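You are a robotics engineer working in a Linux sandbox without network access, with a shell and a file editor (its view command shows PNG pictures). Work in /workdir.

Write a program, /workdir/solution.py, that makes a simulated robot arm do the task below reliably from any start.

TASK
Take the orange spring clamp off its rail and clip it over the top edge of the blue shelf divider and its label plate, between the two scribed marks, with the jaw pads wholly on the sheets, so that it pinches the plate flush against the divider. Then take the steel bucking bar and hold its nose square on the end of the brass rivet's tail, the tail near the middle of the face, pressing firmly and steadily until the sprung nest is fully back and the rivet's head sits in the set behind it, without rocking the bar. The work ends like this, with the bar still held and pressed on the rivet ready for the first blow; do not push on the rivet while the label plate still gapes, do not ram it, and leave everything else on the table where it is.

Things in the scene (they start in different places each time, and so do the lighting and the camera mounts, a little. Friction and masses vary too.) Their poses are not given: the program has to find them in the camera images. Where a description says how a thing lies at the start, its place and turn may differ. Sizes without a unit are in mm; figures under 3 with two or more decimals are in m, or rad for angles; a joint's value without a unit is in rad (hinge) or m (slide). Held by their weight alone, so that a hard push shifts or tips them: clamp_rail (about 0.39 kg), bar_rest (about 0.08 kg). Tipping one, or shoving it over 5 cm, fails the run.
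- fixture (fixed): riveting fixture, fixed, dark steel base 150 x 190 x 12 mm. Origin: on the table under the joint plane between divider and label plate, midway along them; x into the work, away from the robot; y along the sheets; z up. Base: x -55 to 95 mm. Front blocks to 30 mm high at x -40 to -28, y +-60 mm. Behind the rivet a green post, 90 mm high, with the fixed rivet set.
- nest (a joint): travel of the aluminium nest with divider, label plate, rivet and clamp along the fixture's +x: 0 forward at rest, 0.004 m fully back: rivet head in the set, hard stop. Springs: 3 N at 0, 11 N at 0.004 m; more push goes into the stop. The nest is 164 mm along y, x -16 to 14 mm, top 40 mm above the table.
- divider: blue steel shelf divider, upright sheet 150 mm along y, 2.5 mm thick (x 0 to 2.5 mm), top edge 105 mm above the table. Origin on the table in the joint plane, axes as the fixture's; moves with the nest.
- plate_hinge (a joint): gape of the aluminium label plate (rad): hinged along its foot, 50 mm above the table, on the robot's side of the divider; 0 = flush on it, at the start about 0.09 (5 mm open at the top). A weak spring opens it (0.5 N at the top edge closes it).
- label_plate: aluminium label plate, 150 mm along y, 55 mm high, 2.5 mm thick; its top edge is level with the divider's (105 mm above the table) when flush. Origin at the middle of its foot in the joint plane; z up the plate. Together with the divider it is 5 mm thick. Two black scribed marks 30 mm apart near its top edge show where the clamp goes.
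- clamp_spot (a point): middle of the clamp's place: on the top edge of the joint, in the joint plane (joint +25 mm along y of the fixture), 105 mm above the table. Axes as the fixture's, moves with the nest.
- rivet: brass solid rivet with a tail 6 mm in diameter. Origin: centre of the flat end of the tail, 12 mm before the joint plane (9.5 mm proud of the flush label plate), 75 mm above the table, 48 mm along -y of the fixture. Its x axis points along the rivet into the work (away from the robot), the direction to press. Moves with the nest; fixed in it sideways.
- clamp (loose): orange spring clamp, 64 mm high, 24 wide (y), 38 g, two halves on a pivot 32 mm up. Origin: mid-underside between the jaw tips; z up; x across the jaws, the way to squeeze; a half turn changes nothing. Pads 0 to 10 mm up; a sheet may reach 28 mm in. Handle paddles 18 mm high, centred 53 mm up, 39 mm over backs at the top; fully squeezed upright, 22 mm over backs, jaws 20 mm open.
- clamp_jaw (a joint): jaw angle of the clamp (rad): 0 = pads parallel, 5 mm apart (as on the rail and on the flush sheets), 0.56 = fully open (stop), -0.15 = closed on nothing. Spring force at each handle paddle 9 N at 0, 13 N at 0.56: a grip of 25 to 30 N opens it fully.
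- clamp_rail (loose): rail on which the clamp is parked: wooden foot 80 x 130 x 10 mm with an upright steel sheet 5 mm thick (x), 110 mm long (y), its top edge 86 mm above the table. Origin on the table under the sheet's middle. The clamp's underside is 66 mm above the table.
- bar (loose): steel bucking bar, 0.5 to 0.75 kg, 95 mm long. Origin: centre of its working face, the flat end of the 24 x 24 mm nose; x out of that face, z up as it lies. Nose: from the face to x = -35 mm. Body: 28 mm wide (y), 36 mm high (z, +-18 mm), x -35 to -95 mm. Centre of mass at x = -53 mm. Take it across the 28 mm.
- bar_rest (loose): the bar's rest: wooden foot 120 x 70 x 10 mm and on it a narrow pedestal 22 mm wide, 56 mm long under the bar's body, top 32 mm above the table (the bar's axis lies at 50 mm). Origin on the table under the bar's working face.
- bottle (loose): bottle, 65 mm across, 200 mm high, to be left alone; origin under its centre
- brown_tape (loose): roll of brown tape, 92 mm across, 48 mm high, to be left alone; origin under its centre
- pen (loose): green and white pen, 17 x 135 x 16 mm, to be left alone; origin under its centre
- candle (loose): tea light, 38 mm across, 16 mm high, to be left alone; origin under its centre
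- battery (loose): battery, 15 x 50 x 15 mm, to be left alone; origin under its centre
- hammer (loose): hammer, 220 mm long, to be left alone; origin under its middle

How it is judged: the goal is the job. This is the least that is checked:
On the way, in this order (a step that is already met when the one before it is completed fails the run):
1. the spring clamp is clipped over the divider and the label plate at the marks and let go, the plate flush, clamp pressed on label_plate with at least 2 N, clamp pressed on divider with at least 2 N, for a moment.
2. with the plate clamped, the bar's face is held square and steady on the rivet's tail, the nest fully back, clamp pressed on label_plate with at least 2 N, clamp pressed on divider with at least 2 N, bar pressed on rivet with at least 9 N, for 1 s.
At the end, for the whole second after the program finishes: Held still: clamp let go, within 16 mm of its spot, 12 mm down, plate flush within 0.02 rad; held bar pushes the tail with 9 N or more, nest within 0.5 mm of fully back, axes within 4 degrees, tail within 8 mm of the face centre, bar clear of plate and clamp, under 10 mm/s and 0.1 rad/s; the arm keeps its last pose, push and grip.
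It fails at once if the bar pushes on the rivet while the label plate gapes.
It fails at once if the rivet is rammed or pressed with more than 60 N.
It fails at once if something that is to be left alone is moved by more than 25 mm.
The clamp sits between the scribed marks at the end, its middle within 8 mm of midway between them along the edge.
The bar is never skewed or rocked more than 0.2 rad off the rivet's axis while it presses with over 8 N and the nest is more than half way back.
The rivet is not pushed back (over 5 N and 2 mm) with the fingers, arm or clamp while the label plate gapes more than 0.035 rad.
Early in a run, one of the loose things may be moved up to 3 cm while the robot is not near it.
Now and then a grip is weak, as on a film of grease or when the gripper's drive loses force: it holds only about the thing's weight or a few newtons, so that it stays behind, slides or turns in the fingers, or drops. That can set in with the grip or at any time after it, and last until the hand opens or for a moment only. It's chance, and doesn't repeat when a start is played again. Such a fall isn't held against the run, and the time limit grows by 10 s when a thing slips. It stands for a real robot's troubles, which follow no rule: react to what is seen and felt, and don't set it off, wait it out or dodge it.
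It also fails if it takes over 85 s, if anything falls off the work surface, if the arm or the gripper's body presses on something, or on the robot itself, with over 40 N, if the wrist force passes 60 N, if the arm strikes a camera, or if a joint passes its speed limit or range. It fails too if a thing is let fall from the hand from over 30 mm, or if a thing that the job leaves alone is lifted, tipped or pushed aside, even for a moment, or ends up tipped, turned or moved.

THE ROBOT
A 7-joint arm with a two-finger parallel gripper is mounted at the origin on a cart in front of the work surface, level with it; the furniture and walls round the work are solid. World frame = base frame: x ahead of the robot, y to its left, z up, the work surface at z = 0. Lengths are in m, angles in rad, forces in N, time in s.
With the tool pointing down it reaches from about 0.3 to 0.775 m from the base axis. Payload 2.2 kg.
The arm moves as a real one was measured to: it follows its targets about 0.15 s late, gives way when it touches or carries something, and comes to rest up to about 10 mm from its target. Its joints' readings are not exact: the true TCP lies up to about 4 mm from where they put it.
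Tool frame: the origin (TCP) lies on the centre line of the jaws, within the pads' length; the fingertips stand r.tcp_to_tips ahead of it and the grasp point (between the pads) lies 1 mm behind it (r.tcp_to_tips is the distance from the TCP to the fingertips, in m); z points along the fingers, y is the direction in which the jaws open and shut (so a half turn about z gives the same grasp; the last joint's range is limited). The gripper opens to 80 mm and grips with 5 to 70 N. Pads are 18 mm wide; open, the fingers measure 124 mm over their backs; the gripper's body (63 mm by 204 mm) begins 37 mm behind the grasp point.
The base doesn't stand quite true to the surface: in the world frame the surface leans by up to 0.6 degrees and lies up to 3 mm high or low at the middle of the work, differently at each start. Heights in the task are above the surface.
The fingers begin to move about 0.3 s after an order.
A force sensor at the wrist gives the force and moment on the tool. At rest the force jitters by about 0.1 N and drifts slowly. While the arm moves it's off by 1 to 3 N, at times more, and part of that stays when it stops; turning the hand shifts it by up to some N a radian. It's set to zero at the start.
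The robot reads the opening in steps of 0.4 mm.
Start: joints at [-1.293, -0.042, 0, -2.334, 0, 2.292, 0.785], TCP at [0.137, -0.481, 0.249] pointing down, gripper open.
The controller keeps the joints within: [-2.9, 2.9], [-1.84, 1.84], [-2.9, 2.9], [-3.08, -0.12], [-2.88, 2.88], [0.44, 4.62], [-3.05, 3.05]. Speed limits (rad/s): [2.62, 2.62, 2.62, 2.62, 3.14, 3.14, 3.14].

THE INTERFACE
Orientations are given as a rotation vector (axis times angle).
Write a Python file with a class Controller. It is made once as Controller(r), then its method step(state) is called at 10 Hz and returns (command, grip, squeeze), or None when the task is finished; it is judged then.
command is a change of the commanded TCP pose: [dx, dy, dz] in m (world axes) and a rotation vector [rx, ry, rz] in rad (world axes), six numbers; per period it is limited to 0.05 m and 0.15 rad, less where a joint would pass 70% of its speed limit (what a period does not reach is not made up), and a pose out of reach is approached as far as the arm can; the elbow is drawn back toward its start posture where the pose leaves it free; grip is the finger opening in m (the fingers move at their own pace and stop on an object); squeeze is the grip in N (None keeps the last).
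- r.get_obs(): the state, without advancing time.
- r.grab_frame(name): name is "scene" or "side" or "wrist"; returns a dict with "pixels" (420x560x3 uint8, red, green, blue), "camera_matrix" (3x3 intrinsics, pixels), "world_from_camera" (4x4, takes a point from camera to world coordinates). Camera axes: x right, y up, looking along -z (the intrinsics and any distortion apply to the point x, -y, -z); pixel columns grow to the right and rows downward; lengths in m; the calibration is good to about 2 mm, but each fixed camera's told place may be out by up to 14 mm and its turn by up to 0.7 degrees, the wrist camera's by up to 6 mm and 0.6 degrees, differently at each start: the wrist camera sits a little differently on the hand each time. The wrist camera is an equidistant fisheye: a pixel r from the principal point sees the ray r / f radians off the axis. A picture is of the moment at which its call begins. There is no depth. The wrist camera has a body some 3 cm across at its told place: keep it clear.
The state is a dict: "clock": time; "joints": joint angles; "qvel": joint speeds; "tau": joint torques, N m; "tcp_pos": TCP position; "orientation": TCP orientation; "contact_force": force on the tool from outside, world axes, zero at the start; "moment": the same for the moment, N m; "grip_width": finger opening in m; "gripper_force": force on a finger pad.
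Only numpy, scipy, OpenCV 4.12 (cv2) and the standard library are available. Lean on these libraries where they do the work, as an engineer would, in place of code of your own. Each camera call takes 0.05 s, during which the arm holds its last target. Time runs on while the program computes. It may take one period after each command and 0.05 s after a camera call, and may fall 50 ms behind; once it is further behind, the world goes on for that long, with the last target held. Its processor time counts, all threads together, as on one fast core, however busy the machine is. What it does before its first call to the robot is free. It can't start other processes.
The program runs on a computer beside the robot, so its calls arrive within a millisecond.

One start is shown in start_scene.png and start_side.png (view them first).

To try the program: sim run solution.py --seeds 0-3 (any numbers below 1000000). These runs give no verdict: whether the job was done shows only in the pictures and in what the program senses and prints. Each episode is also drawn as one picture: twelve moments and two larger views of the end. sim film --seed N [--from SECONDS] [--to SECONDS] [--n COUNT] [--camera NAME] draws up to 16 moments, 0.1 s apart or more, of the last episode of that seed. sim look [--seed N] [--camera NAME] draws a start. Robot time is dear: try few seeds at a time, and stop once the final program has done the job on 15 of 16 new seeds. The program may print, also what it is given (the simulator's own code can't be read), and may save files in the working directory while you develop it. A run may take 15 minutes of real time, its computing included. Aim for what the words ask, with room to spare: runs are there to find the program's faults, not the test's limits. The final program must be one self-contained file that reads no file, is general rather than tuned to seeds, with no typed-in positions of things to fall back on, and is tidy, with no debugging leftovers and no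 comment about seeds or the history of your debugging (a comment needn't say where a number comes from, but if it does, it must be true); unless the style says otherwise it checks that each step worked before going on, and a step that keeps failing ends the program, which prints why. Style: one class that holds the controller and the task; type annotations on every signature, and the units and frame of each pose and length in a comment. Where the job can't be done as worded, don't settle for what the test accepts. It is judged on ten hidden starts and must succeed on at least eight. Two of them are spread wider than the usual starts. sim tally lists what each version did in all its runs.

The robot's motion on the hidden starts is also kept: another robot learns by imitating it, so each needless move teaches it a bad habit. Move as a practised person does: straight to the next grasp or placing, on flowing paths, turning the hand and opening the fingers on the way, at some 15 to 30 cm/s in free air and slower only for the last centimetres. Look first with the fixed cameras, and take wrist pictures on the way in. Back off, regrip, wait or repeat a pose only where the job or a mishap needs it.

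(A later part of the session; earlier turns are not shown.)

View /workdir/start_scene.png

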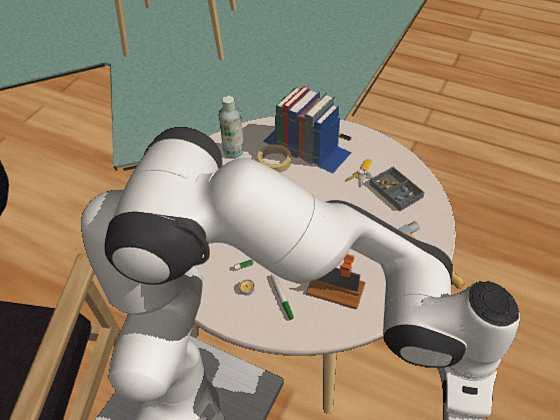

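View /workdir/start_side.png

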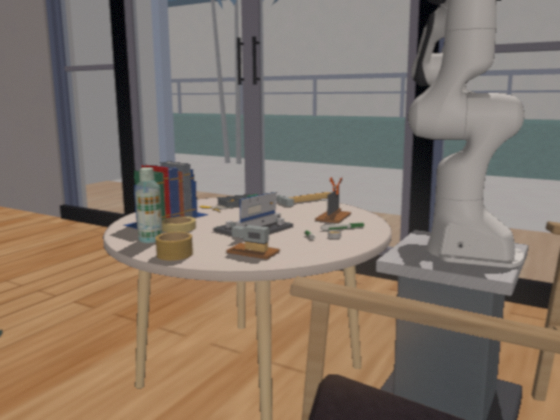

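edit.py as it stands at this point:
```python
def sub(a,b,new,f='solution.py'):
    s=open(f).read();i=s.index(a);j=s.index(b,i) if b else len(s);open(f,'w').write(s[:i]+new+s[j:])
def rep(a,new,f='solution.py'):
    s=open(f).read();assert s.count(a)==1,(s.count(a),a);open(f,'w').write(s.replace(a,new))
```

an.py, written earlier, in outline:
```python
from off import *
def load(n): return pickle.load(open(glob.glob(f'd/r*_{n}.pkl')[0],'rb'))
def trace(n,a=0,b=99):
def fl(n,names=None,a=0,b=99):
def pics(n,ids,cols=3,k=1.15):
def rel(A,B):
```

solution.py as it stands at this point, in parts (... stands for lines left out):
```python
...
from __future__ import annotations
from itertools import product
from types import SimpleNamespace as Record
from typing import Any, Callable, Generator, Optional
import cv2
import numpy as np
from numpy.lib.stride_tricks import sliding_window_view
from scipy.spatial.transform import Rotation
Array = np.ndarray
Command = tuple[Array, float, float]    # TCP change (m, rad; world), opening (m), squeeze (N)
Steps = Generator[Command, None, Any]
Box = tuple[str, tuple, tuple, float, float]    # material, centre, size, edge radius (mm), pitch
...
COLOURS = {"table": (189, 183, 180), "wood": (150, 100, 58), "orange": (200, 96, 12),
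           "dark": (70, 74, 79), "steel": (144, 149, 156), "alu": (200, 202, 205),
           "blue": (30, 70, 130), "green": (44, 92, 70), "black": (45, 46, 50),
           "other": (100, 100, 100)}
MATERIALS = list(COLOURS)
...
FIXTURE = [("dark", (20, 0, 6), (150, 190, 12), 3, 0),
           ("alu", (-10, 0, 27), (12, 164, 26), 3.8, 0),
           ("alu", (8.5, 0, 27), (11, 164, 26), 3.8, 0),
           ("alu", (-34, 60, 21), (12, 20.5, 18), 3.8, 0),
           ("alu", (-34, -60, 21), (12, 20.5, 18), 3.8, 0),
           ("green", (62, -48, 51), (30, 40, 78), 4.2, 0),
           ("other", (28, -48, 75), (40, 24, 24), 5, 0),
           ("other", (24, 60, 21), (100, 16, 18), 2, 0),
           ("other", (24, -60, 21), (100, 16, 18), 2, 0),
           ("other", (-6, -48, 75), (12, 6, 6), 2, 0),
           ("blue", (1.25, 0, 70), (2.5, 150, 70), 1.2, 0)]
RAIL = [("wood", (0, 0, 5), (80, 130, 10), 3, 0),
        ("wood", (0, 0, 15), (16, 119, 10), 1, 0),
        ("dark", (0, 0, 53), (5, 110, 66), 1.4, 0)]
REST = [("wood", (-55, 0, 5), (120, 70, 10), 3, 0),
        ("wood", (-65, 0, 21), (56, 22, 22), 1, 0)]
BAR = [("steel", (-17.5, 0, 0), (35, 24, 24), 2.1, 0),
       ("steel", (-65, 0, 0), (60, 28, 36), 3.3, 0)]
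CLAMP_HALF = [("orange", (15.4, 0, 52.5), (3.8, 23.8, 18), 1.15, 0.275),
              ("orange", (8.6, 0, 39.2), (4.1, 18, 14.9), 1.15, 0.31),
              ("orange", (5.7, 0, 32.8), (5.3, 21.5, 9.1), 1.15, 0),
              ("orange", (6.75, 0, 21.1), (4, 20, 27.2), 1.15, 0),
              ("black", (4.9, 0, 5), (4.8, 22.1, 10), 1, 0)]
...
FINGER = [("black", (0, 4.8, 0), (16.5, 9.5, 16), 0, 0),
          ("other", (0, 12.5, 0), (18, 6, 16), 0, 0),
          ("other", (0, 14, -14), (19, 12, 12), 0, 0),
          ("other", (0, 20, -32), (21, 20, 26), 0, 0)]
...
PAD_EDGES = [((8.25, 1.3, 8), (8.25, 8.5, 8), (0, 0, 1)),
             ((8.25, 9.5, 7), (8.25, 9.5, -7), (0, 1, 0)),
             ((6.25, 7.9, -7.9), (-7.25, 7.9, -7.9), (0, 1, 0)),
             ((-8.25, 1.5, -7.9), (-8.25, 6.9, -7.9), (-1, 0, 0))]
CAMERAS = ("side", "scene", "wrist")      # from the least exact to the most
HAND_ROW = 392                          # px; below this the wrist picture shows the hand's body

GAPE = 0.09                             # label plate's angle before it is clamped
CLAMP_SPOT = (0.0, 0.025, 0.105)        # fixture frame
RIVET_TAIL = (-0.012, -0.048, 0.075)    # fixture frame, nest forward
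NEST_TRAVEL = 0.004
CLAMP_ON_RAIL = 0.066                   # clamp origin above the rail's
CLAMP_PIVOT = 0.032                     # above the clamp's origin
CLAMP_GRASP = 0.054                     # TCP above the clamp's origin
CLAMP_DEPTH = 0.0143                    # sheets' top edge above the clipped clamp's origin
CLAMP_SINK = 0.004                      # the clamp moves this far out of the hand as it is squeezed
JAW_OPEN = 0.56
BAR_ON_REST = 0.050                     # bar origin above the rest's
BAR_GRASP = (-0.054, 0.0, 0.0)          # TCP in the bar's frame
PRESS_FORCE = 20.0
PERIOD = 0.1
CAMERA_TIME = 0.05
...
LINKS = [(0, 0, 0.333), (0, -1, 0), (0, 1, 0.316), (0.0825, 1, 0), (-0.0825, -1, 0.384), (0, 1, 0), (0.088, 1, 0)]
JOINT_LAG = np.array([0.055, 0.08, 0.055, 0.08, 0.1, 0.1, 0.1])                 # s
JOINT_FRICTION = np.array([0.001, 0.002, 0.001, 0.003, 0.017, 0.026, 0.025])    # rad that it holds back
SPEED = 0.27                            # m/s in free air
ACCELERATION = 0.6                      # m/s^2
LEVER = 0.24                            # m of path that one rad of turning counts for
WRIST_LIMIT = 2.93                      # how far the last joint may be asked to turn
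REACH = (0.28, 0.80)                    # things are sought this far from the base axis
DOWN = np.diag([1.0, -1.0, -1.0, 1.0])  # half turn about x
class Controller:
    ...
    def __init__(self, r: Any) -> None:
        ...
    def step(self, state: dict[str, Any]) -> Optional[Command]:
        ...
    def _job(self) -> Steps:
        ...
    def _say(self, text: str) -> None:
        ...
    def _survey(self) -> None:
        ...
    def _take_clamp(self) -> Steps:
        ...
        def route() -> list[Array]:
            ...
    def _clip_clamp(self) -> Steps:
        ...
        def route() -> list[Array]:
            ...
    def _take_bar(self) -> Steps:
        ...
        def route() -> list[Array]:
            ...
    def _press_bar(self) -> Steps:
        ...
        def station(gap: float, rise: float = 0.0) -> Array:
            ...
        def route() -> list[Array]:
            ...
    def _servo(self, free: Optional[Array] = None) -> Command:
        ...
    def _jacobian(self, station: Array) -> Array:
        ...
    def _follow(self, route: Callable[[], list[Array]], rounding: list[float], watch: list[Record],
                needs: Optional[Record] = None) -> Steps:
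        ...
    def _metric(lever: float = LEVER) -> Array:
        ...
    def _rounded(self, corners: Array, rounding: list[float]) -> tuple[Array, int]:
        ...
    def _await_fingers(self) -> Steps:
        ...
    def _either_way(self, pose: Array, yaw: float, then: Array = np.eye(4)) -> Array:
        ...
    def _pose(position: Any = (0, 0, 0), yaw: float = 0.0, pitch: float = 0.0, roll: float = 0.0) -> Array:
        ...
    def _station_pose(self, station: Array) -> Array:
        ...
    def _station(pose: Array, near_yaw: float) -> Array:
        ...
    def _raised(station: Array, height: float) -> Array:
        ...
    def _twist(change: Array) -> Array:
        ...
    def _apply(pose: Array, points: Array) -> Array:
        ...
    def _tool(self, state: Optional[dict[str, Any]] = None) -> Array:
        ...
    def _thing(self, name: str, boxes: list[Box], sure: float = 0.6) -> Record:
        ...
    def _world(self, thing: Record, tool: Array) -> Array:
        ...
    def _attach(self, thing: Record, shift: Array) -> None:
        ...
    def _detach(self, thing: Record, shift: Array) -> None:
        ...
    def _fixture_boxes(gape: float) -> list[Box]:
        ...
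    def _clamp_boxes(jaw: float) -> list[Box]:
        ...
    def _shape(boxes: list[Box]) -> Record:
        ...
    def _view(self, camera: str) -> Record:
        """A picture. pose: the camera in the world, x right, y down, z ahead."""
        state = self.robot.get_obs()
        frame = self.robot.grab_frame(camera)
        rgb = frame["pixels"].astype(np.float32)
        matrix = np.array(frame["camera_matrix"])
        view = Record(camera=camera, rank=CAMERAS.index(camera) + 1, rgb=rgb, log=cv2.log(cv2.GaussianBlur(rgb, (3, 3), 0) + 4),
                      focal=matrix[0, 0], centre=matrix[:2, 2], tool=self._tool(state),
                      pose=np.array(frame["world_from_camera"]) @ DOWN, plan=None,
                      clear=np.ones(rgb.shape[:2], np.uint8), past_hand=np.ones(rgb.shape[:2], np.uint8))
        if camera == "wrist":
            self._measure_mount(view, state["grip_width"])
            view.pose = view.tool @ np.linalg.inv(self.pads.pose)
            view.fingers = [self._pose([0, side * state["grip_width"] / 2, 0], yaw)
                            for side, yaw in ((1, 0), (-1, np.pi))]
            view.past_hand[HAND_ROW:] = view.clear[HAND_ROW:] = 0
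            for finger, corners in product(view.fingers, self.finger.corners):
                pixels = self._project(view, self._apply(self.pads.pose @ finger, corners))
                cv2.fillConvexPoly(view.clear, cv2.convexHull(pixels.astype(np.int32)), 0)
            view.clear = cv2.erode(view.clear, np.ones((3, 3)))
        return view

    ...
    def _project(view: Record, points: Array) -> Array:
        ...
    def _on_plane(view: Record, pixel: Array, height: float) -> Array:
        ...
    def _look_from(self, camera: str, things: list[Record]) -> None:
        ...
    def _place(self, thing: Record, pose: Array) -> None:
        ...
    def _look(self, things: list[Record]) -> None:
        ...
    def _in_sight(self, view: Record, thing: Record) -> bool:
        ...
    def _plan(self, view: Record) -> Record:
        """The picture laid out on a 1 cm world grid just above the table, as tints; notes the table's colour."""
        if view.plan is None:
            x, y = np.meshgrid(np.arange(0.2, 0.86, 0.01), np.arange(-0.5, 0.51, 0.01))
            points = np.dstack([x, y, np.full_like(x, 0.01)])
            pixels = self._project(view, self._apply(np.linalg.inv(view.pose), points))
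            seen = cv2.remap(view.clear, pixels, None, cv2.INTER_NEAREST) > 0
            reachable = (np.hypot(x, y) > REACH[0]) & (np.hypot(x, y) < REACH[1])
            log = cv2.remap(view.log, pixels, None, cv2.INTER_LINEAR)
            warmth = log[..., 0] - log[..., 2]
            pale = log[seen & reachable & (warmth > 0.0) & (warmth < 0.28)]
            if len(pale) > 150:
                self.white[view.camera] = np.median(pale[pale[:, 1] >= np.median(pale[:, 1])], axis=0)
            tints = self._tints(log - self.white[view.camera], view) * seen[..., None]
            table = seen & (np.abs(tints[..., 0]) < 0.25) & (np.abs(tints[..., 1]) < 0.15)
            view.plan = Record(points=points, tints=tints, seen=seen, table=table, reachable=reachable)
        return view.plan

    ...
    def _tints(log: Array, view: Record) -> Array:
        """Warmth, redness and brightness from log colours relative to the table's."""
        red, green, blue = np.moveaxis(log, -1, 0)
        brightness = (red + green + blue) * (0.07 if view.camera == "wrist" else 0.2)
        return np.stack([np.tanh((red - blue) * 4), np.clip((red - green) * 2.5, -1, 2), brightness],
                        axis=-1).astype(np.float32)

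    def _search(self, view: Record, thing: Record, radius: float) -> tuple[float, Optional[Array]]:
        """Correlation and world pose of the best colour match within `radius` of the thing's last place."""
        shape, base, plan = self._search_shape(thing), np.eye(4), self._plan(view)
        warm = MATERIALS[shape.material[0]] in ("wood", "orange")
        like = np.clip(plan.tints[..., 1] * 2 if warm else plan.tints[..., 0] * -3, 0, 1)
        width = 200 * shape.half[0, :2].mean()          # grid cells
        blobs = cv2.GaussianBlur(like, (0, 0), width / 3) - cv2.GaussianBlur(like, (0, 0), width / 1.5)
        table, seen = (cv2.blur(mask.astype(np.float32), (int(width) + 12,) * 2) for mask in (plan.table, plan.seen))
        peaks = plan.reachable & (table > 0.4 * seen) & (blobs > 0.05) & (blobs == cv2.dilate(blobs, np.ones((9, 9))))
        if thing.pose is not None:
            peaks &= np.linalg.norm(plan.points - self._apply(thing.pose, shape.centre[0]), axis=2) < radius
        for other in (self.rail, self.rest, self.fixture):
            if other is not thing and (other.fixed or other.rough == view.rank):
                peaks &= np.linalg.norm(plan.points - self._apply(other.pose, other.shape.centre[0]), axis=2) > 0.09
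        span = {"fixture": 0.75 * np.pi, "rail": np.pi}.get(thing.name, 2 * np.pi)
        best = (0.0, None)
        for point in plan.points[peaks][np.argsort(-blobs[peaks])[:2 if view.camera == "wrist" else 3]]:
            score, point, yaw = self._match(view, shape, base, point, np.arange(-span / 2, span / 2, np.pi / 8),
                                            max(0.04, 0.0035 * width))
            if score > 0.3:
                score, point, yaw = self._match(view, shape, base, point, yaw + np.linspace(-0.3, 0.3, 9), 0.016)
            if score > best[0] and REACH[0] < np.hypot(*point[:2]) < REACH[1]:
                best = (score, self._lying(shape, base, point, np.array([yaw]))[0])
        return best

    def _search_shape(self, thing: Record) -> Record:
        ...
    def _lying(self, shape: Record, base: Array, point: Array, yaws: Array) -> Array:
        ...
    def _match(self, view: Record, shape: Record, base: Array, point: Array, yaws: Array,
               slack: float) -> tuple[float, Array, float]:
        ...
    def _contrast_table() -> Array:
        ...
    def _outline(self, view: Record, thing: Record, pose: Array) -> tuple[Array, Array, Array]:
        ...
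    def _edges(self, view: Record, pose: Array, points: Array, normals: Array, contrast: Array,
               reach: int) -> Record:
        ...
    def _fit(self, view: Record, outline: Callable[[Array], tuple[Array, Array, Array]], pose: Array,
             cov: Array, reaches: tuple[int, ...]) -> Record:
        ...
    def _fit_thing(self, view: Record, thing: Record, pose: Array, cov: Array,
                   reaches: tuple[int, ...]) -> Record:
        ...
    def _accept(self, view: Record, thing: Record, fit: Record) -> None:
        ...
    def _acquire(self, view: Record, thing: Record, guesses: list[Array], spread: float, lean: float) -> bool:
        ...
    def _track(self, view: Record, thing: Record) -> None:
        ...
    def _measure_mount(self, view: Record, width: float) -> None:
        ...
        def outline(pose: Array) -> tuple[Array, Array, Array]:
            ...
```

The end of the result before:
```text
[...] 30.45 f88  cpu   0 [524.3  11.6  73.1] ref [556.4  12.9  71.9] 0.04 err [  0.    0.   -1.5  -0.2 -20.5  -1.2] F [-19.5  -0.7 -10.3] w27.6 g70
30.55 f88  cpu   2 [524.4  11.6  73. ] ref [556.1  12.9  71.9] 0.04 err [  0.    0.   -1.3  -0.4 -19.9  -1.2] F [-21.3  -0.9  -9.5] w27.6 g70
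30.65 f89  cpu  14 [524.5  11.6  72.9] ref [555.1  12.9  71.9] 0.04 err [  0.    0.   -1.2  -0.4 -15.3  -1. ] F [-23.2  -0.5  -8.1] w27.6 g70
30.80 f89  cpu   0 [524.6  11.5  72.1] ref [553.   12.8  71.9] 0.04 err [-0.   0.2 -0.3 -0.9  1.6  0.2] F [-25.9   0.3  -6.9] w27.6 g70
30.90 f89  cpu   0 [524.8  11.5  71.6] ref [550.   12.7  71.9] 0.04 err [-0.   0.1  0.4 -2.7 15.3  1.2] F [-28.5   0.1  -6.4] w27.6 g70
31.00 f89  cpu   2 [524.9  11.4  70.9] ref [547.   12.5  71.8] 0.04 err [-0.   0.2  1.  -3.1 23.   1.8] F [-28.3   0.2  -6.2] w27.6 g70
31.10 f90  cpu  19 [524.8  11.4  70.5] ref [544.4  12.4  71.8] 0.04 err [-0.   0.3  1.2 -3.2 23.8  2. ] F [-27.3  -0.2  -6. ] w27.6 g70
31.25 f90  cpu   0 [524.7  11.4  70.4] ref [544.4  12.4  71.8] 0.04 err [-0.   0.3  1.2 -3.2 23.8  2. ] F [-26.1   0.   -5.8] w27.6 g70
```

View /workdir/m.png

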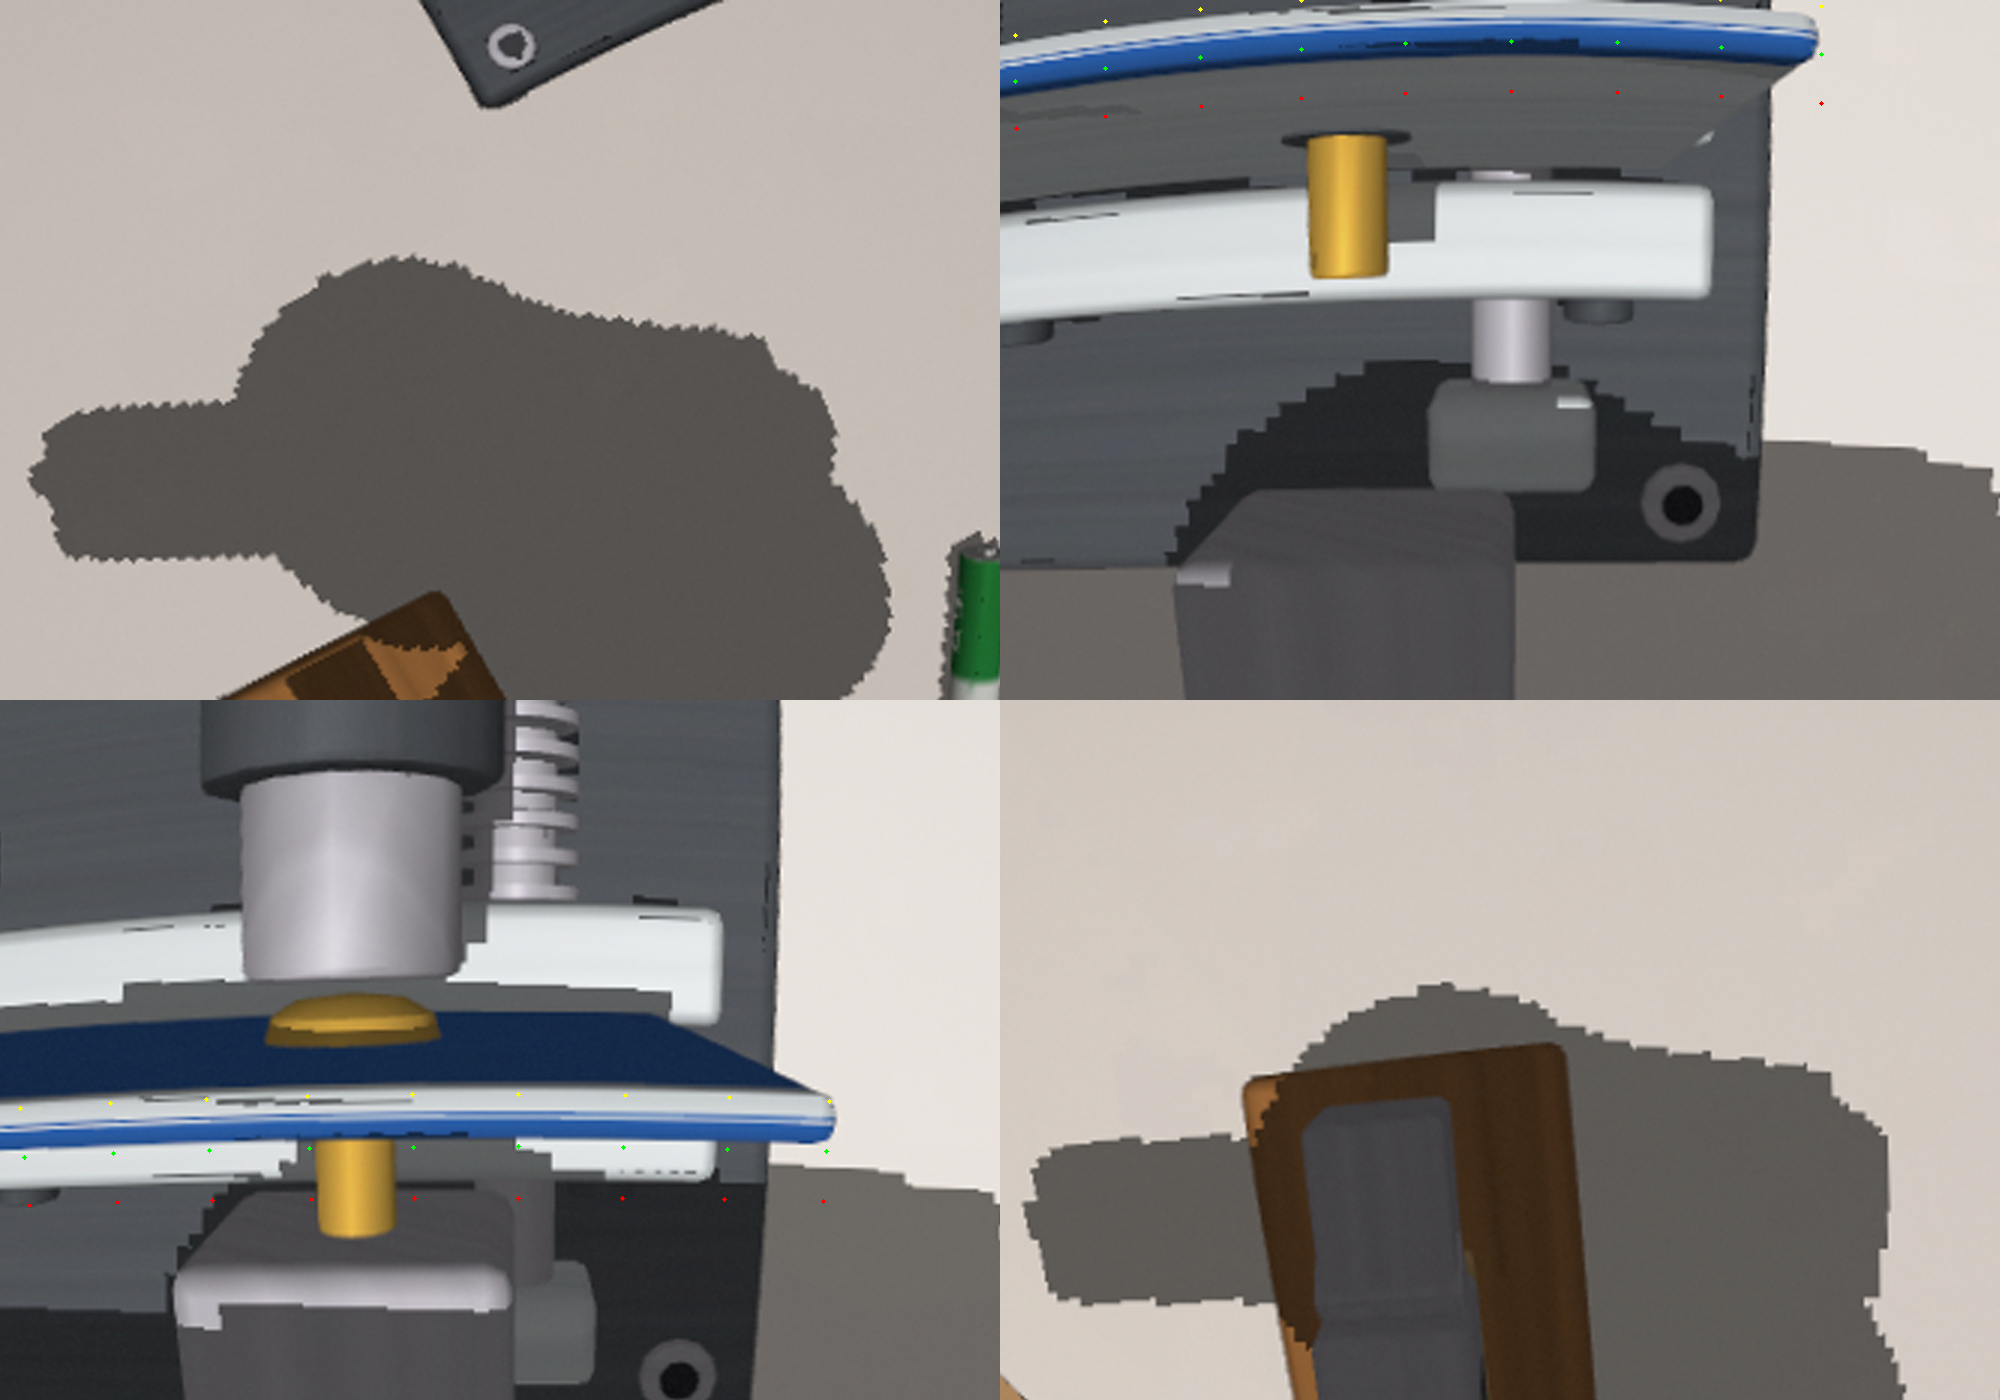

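```bash
cd /workdir; python3 - <<'E'
from edit import *
rep("(warmth > 0.0) & (warmth < 0.28)]","(warmth > -0.15) & (warmth < 0.28)]")
rep('''(np.abs(tints[..., 0]) < 0.25) & (np.abs(tints[..., 1]) < 0.15)''','''(np.abs(tints[..., 0]) < 0.6) & (np.abs(tints[..., 1]) < 0.3)''')
rep('''        brightness = (red + green + blue) * (0.07 if view.camera == "wrist" else 0.2)
        return np.stack([np.tanh((red - blue) * 4), np.clip((red - green) * 2.5, -1, 2), brightness],
                        axis=-1).astype(np.float32)''','''        return np.stack([np.tanh((red - blue) * WT), np.clip((red - green) * 2.5, -1, 2),
                         (red + green + blue) * BR], axis=-1).astype(np.float32)''')
rep("GAPE = 0.09","WT=4;BR=.2\nGAPE = 0.09")
rep("plan.tints[..., 0] * -3, 0, 1)","-plan.tints[..., 0] - 1.5 * plan.tints[..., 2] - 0.3, 0, 1)")
rep('''            view.clear = cv2.erode(view.clear, np.ones((3, 3)))
''','''            for corners in (c for t in self.things if t.held for c in self._apply(t.pose, t.shape.corners)):
                pixels = self._project(view, self._apply(self.pads.pose, corners))
                cv2.fillConvexPoly(view.clear, cv2.convexHull(pixels.astype(np.int32)), 0)
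            view.clear = cv2.erode(view.clear, np.ones((3, 3)))
''')
E
cat > bench.py <<'E'
from an import *
from multiprocessing import Pool
def setup(c,log,j):
    L=[L for L in log if L['nf']>j][0];c.pads.pose=L['pads'];c.pads.cov=np.eye(6)*1e-12
    for t in c.things: t.pose=None;t.fixed=t.held=False;t.rough=0
    p,f,h=L['th']['clamp']
    if h: c.clamp.pose,c.clamp.held=p,True;c.clamp.shape=c._shape(c._clamp_boxes(.56))
def one(a):
    n,WT,BR=a;S.WT=WT;S.BR=BR
    log,fr,fits=load(n);r=R();c=S.Controller(r);out=[]
    for j,(cam,r.o,r.f) in enumerate(fr):
        if r.o['clock']>9: break
        if j>2 and j%2 and cam=='wrist': continue
        setup(c,log,j);v=c._view(cam);s,p=c._search(v,c.fixture,9);sh=None
        if p is not None and cam=='wrist':
            f=c._fit_thing(v,c.fixture,p,np.diag(np.square([.01,.01,.004,.015,.015,.08])),(12,8,5,3));sh=(f.share,f.visible/max(1,f.total),f.pose)
        out.append((j,cam,s,p,sh))
    return out
if __name__=='__main__':
  ns=[1798,1793,1795,1796,1844,1827,1836,1852,1546]
  with Pool(4) as P:
    truth={}
    for WT,BR in((4,.2),(2,.2),(2,.35),(4,.1)):
      print('====',WT,BR)
      for n,o in zip(ns,P.map(one,[(n,WT,BR) for n in ns])):
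        b=max([x[4] for x in o if x[4] and x[4][1]>.5],key=lambda s:s[0],default=None)
        if b and b[0]>.55 and n not in truth: truth[n]=b[2]
        T=truth.get(n)
        def ok(x): return '?' if T is None else '+' if np.linalg.norm((x[3]-T)[:2,3])<(.02 if x[1]=='wrist' else .12) and abs(x[3][1,0]-T[1,0])<.3 else '-'
        print(n,' '.join(f"{x[1][:2] if x[1]!='wrist' else x[0]}:{ok(x)}{x[2]:.2f}"+(f"/{x[4][0]:.2f}" if x[4] and ok(x)!='-' else '') for x in o if x[3] is not None and (x[2]>.35 or ok(x)=='+')))
E
OMP_NUM_THREADS=1 python3 bench.py; python3 -c "
from an import *
for n,j,P in((1796,30,[(100,140),(235,170),(60,60),(330,130),(300,330)]),(1798,30,[(120,120),(200,120),(60,60),(330,200)])):
  im=load(n)[1][j][2]['pixels'];print([im[y-2:y+3,x-2:x+3].mean((0,1)).round() for x,y in P])"
```

```text
==== 4 0.2
1798 si:+0.60 sc:+0.46 6:-0.43 10:-0.49 12:-0.42 14:-0.37 sc:-0.36 26:-0.49 28:+0.53/0.67 30:+0.58/0.71 32:+0.59/0.70 34:+0.59/0.71
1793 si:+0.44 6:-0.44 10:-0.48 12:-0.49 14:-0.48 16:-0.47 18:-0.49 22:-0.46 24:+0.49/0.79 26:+0.50/0.75 28:+0.58/0.75 30:+0.62/0.77 32:+0.62/0.86
1795 si:+0.58 6:-0.43 8:-0.42 26:-0.47 28:+0.67/0.87 30:+0.70/0.88
1796 si:+0.42 10:+0.48/0.55 12:+0.57/0.52 14:+0.51/0.53 26:-0.53 28:+0.60/0.70 30:+0.60/0.67 32:+0.62/0.68
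1844 si:+0.49 6:-0.41 8:-0.38 10:-0.39 sc:+0.40 26:+0.63/0.87 28:+0.66/0.87 30:+0.65/0.89 32:+0.64/0.87
1827 si:?0.35 10:?0.35/0.44 12:?0.47/0.46
1836 si:-0.36 sc:+0.47 10:+0.37/0.81 12:+0.26/0.84
1852 si:+0.25 sc:+0.28 8:+0.23/0.55 10:+0.30/0.54 12:+0.47/0.54 14:+0.52/0.64 16:+0.25/0.50
1546 si:+0.48 8:-0.42 10:+0.53/0.78 12:-0.45 14:-0.45 16:+0.55/0.77 18:+0.73/0.84 20:+0.71/0.76 22:+0.69/0.85 sc:+0.52
==== 2 0.2
1798 si:+0.63 6:-0.40 10:-0.46 12:-0.38 26:-0.49 28:+0.54/0.66 30:+0.54/0.71 32:+0.57/0.70 34:+0.57/0.70
1793 si:+0.43 6:-0.41 10:+0.48/0.83 12:-0.47 14:-0.44 16:-0.43 18:-0.43 22:-0.43 24:+0.48/0.79 26:+0.49/0.75 28:+0.56/0.75 30:+0.67/0.77 32:+0.59/0.86
1795 si:+0.57 6:-0.40 8:-0.40 26:-0.44 28:+0.63/0.87 30:+0.68/0.88
1796 si:+0.41 10:+0.47/0.55 12:+0.56/0.52 14:+0.48/0.50 26:-0.52 28:+0.59/0.70 30:+0.61/0.69 32:+0.58/0.68
1844 si:+0.46 6:-0.37 8:-0.38 10:-0.36 sc:+0.28 24:+0.27/0.16 26:+0.62/0.87 28:+0.63/0.87 30:+0.62/0.89 32:+0.61/0.87
1827 10:?0.37/0.44 12:?0.51/0.46
1836 si:-0.36 sc:+0.47 12:+0.25/0.84
1852 si:+0.24 sc:+0.35 8:+0.24/0.55 10:+0.44/0.54 12:+0.50/0.54 14:+0.52/0.65
1546 si:+0.48 8:-0.39 10:+0.55/0.73 12:-0.41 14:-0.41 16:+0.53/0.77 18:+0.71/0.84 20:+0.70/0.76 22:+0.68/0.85 sc:+0.50
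==== 2 0.35
1798 si:+0.59 sc:-0.40 6:-0.44 10:-0.40 12:-0.39 sc:-0.37 26:-0.44 28:+0.52/0.67 30:+0.54/0.71 32:+0.58/0.70 34:+0.58/0.71
1793 si:+0.46 6:-0.44 10:-0.49 12:-0.48 14:-0.46 16:-0.46 18:-0.46 sc:-0.37 22:-0.43 24:+0.51/0.78 26:+0.51/0.75 28:+0.57/0.75 30:+0.58/0.77 32:+0.62/0.86
1795 si:+0.57 sc:-0.41 6:-0.43 8:-0.46 26:-0.36 28:+0.52/0.87 30:+0.65/0.88
1796 si:+0.44 sc:-0.39 10:+0.46/0.53 12:+0.58/0.54 14:+0.49/0.50 26:+0.47/0.21 28:+0.56/0.70 30:+0.59/0.70 32:+0.59/0.68
1844 si:+0.49 sc:-0.38 4:-0.40 6:-0.42 8:-0.40 10:-0.35 sc:-0.38 26:+0.62/0.87 28:+0.63/0.87 30:+0.58/0.89 32:+0.59/0.87
1827 si:?0.41 sc:?0.38 10:?0.41/0.42 12:?0.46/0.47
1836 si:-0.42 sc:+0.43
1852 sc:-0.38 8:-0.36 10:+0.48/0.56 12:+0.53/0.53 14:+0.50/0.65
1546 si:+0.50 sc:-0.38 8:-0.40 10:+0.56/0.74 12:-0.42 14:-0.42 16:+0.57/0.76 18:+0.67/0.84 20:+0.66/0.76 22:+0.68/0.85 sc:+0.55
==== 4 0.1
1798 si:+0.60 sc:+0.49 6:-0.42 10:-0.52 12:-0.45 14:-0.39 sc:-0.35 26:-0.53 28:+0.60/0.67 30:+0.59/0.71 32:+0.60/0.70 34:+0.60/0.70
1793 si:+0.43 6:-0.46 10:+0.50/0.22 12:-0.50 14:-0.49 16:-0.48 18:-0.50 sc:+0.24 22:-0.48 24:+0.49/0.79 26:+0.50/0.75 28:+0.59/0.75 30:+0.64/0.77 32:+0.71/0.86
1795 si:+0.58 8:-0.37 sc:-0.39 24:-0.40 26:-0.53 28:+0.70/0.87 30:+0.73/0.88
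1796 si:+0.38 10:+0.49/0.54 12:-0.54 14:+0.52/0.54 sc:+0.22 26:+0.57/0.22 28:-0.52 30:-0.48 32:-0.49
1844 si:+0.51 6:-0.41 8:-0.37 10:-0.42 sc:+0.39 24:+0.37/0.45 26:+0.67/0.87 28:+0.68/0.87 30:+0.68/0.89 32:+0.66/0.87
1827 12:?0.47/0.44
1836 sc:+0.50 10:+0.42/0.81 12:+0.26/0.42
1852 8:+0.23/0.55 10:+0.29/0.58 12:+0.44/0.53 14:+0.56/0.64 16:+0.25/0.50
1546 si:+0.48 8:-0.42 10:+0.55/0.73 12:-0.46 14:-0.46 16:+0.55/0.77 18:+0.73/0.84 20:+0.72/0.76 22:+0.72/0.85 sc:+0.49
[array([60., 64., 66.]), array([43., 45., 47.]), array([192., 194., 202.]), array([128., 122., 119.]), array([78., 78., 78.])]
[array([78., 81., 84.]), array([132., 132., 132.]), array([205., 190., 178.]), array([120., 111., 105.])]
```

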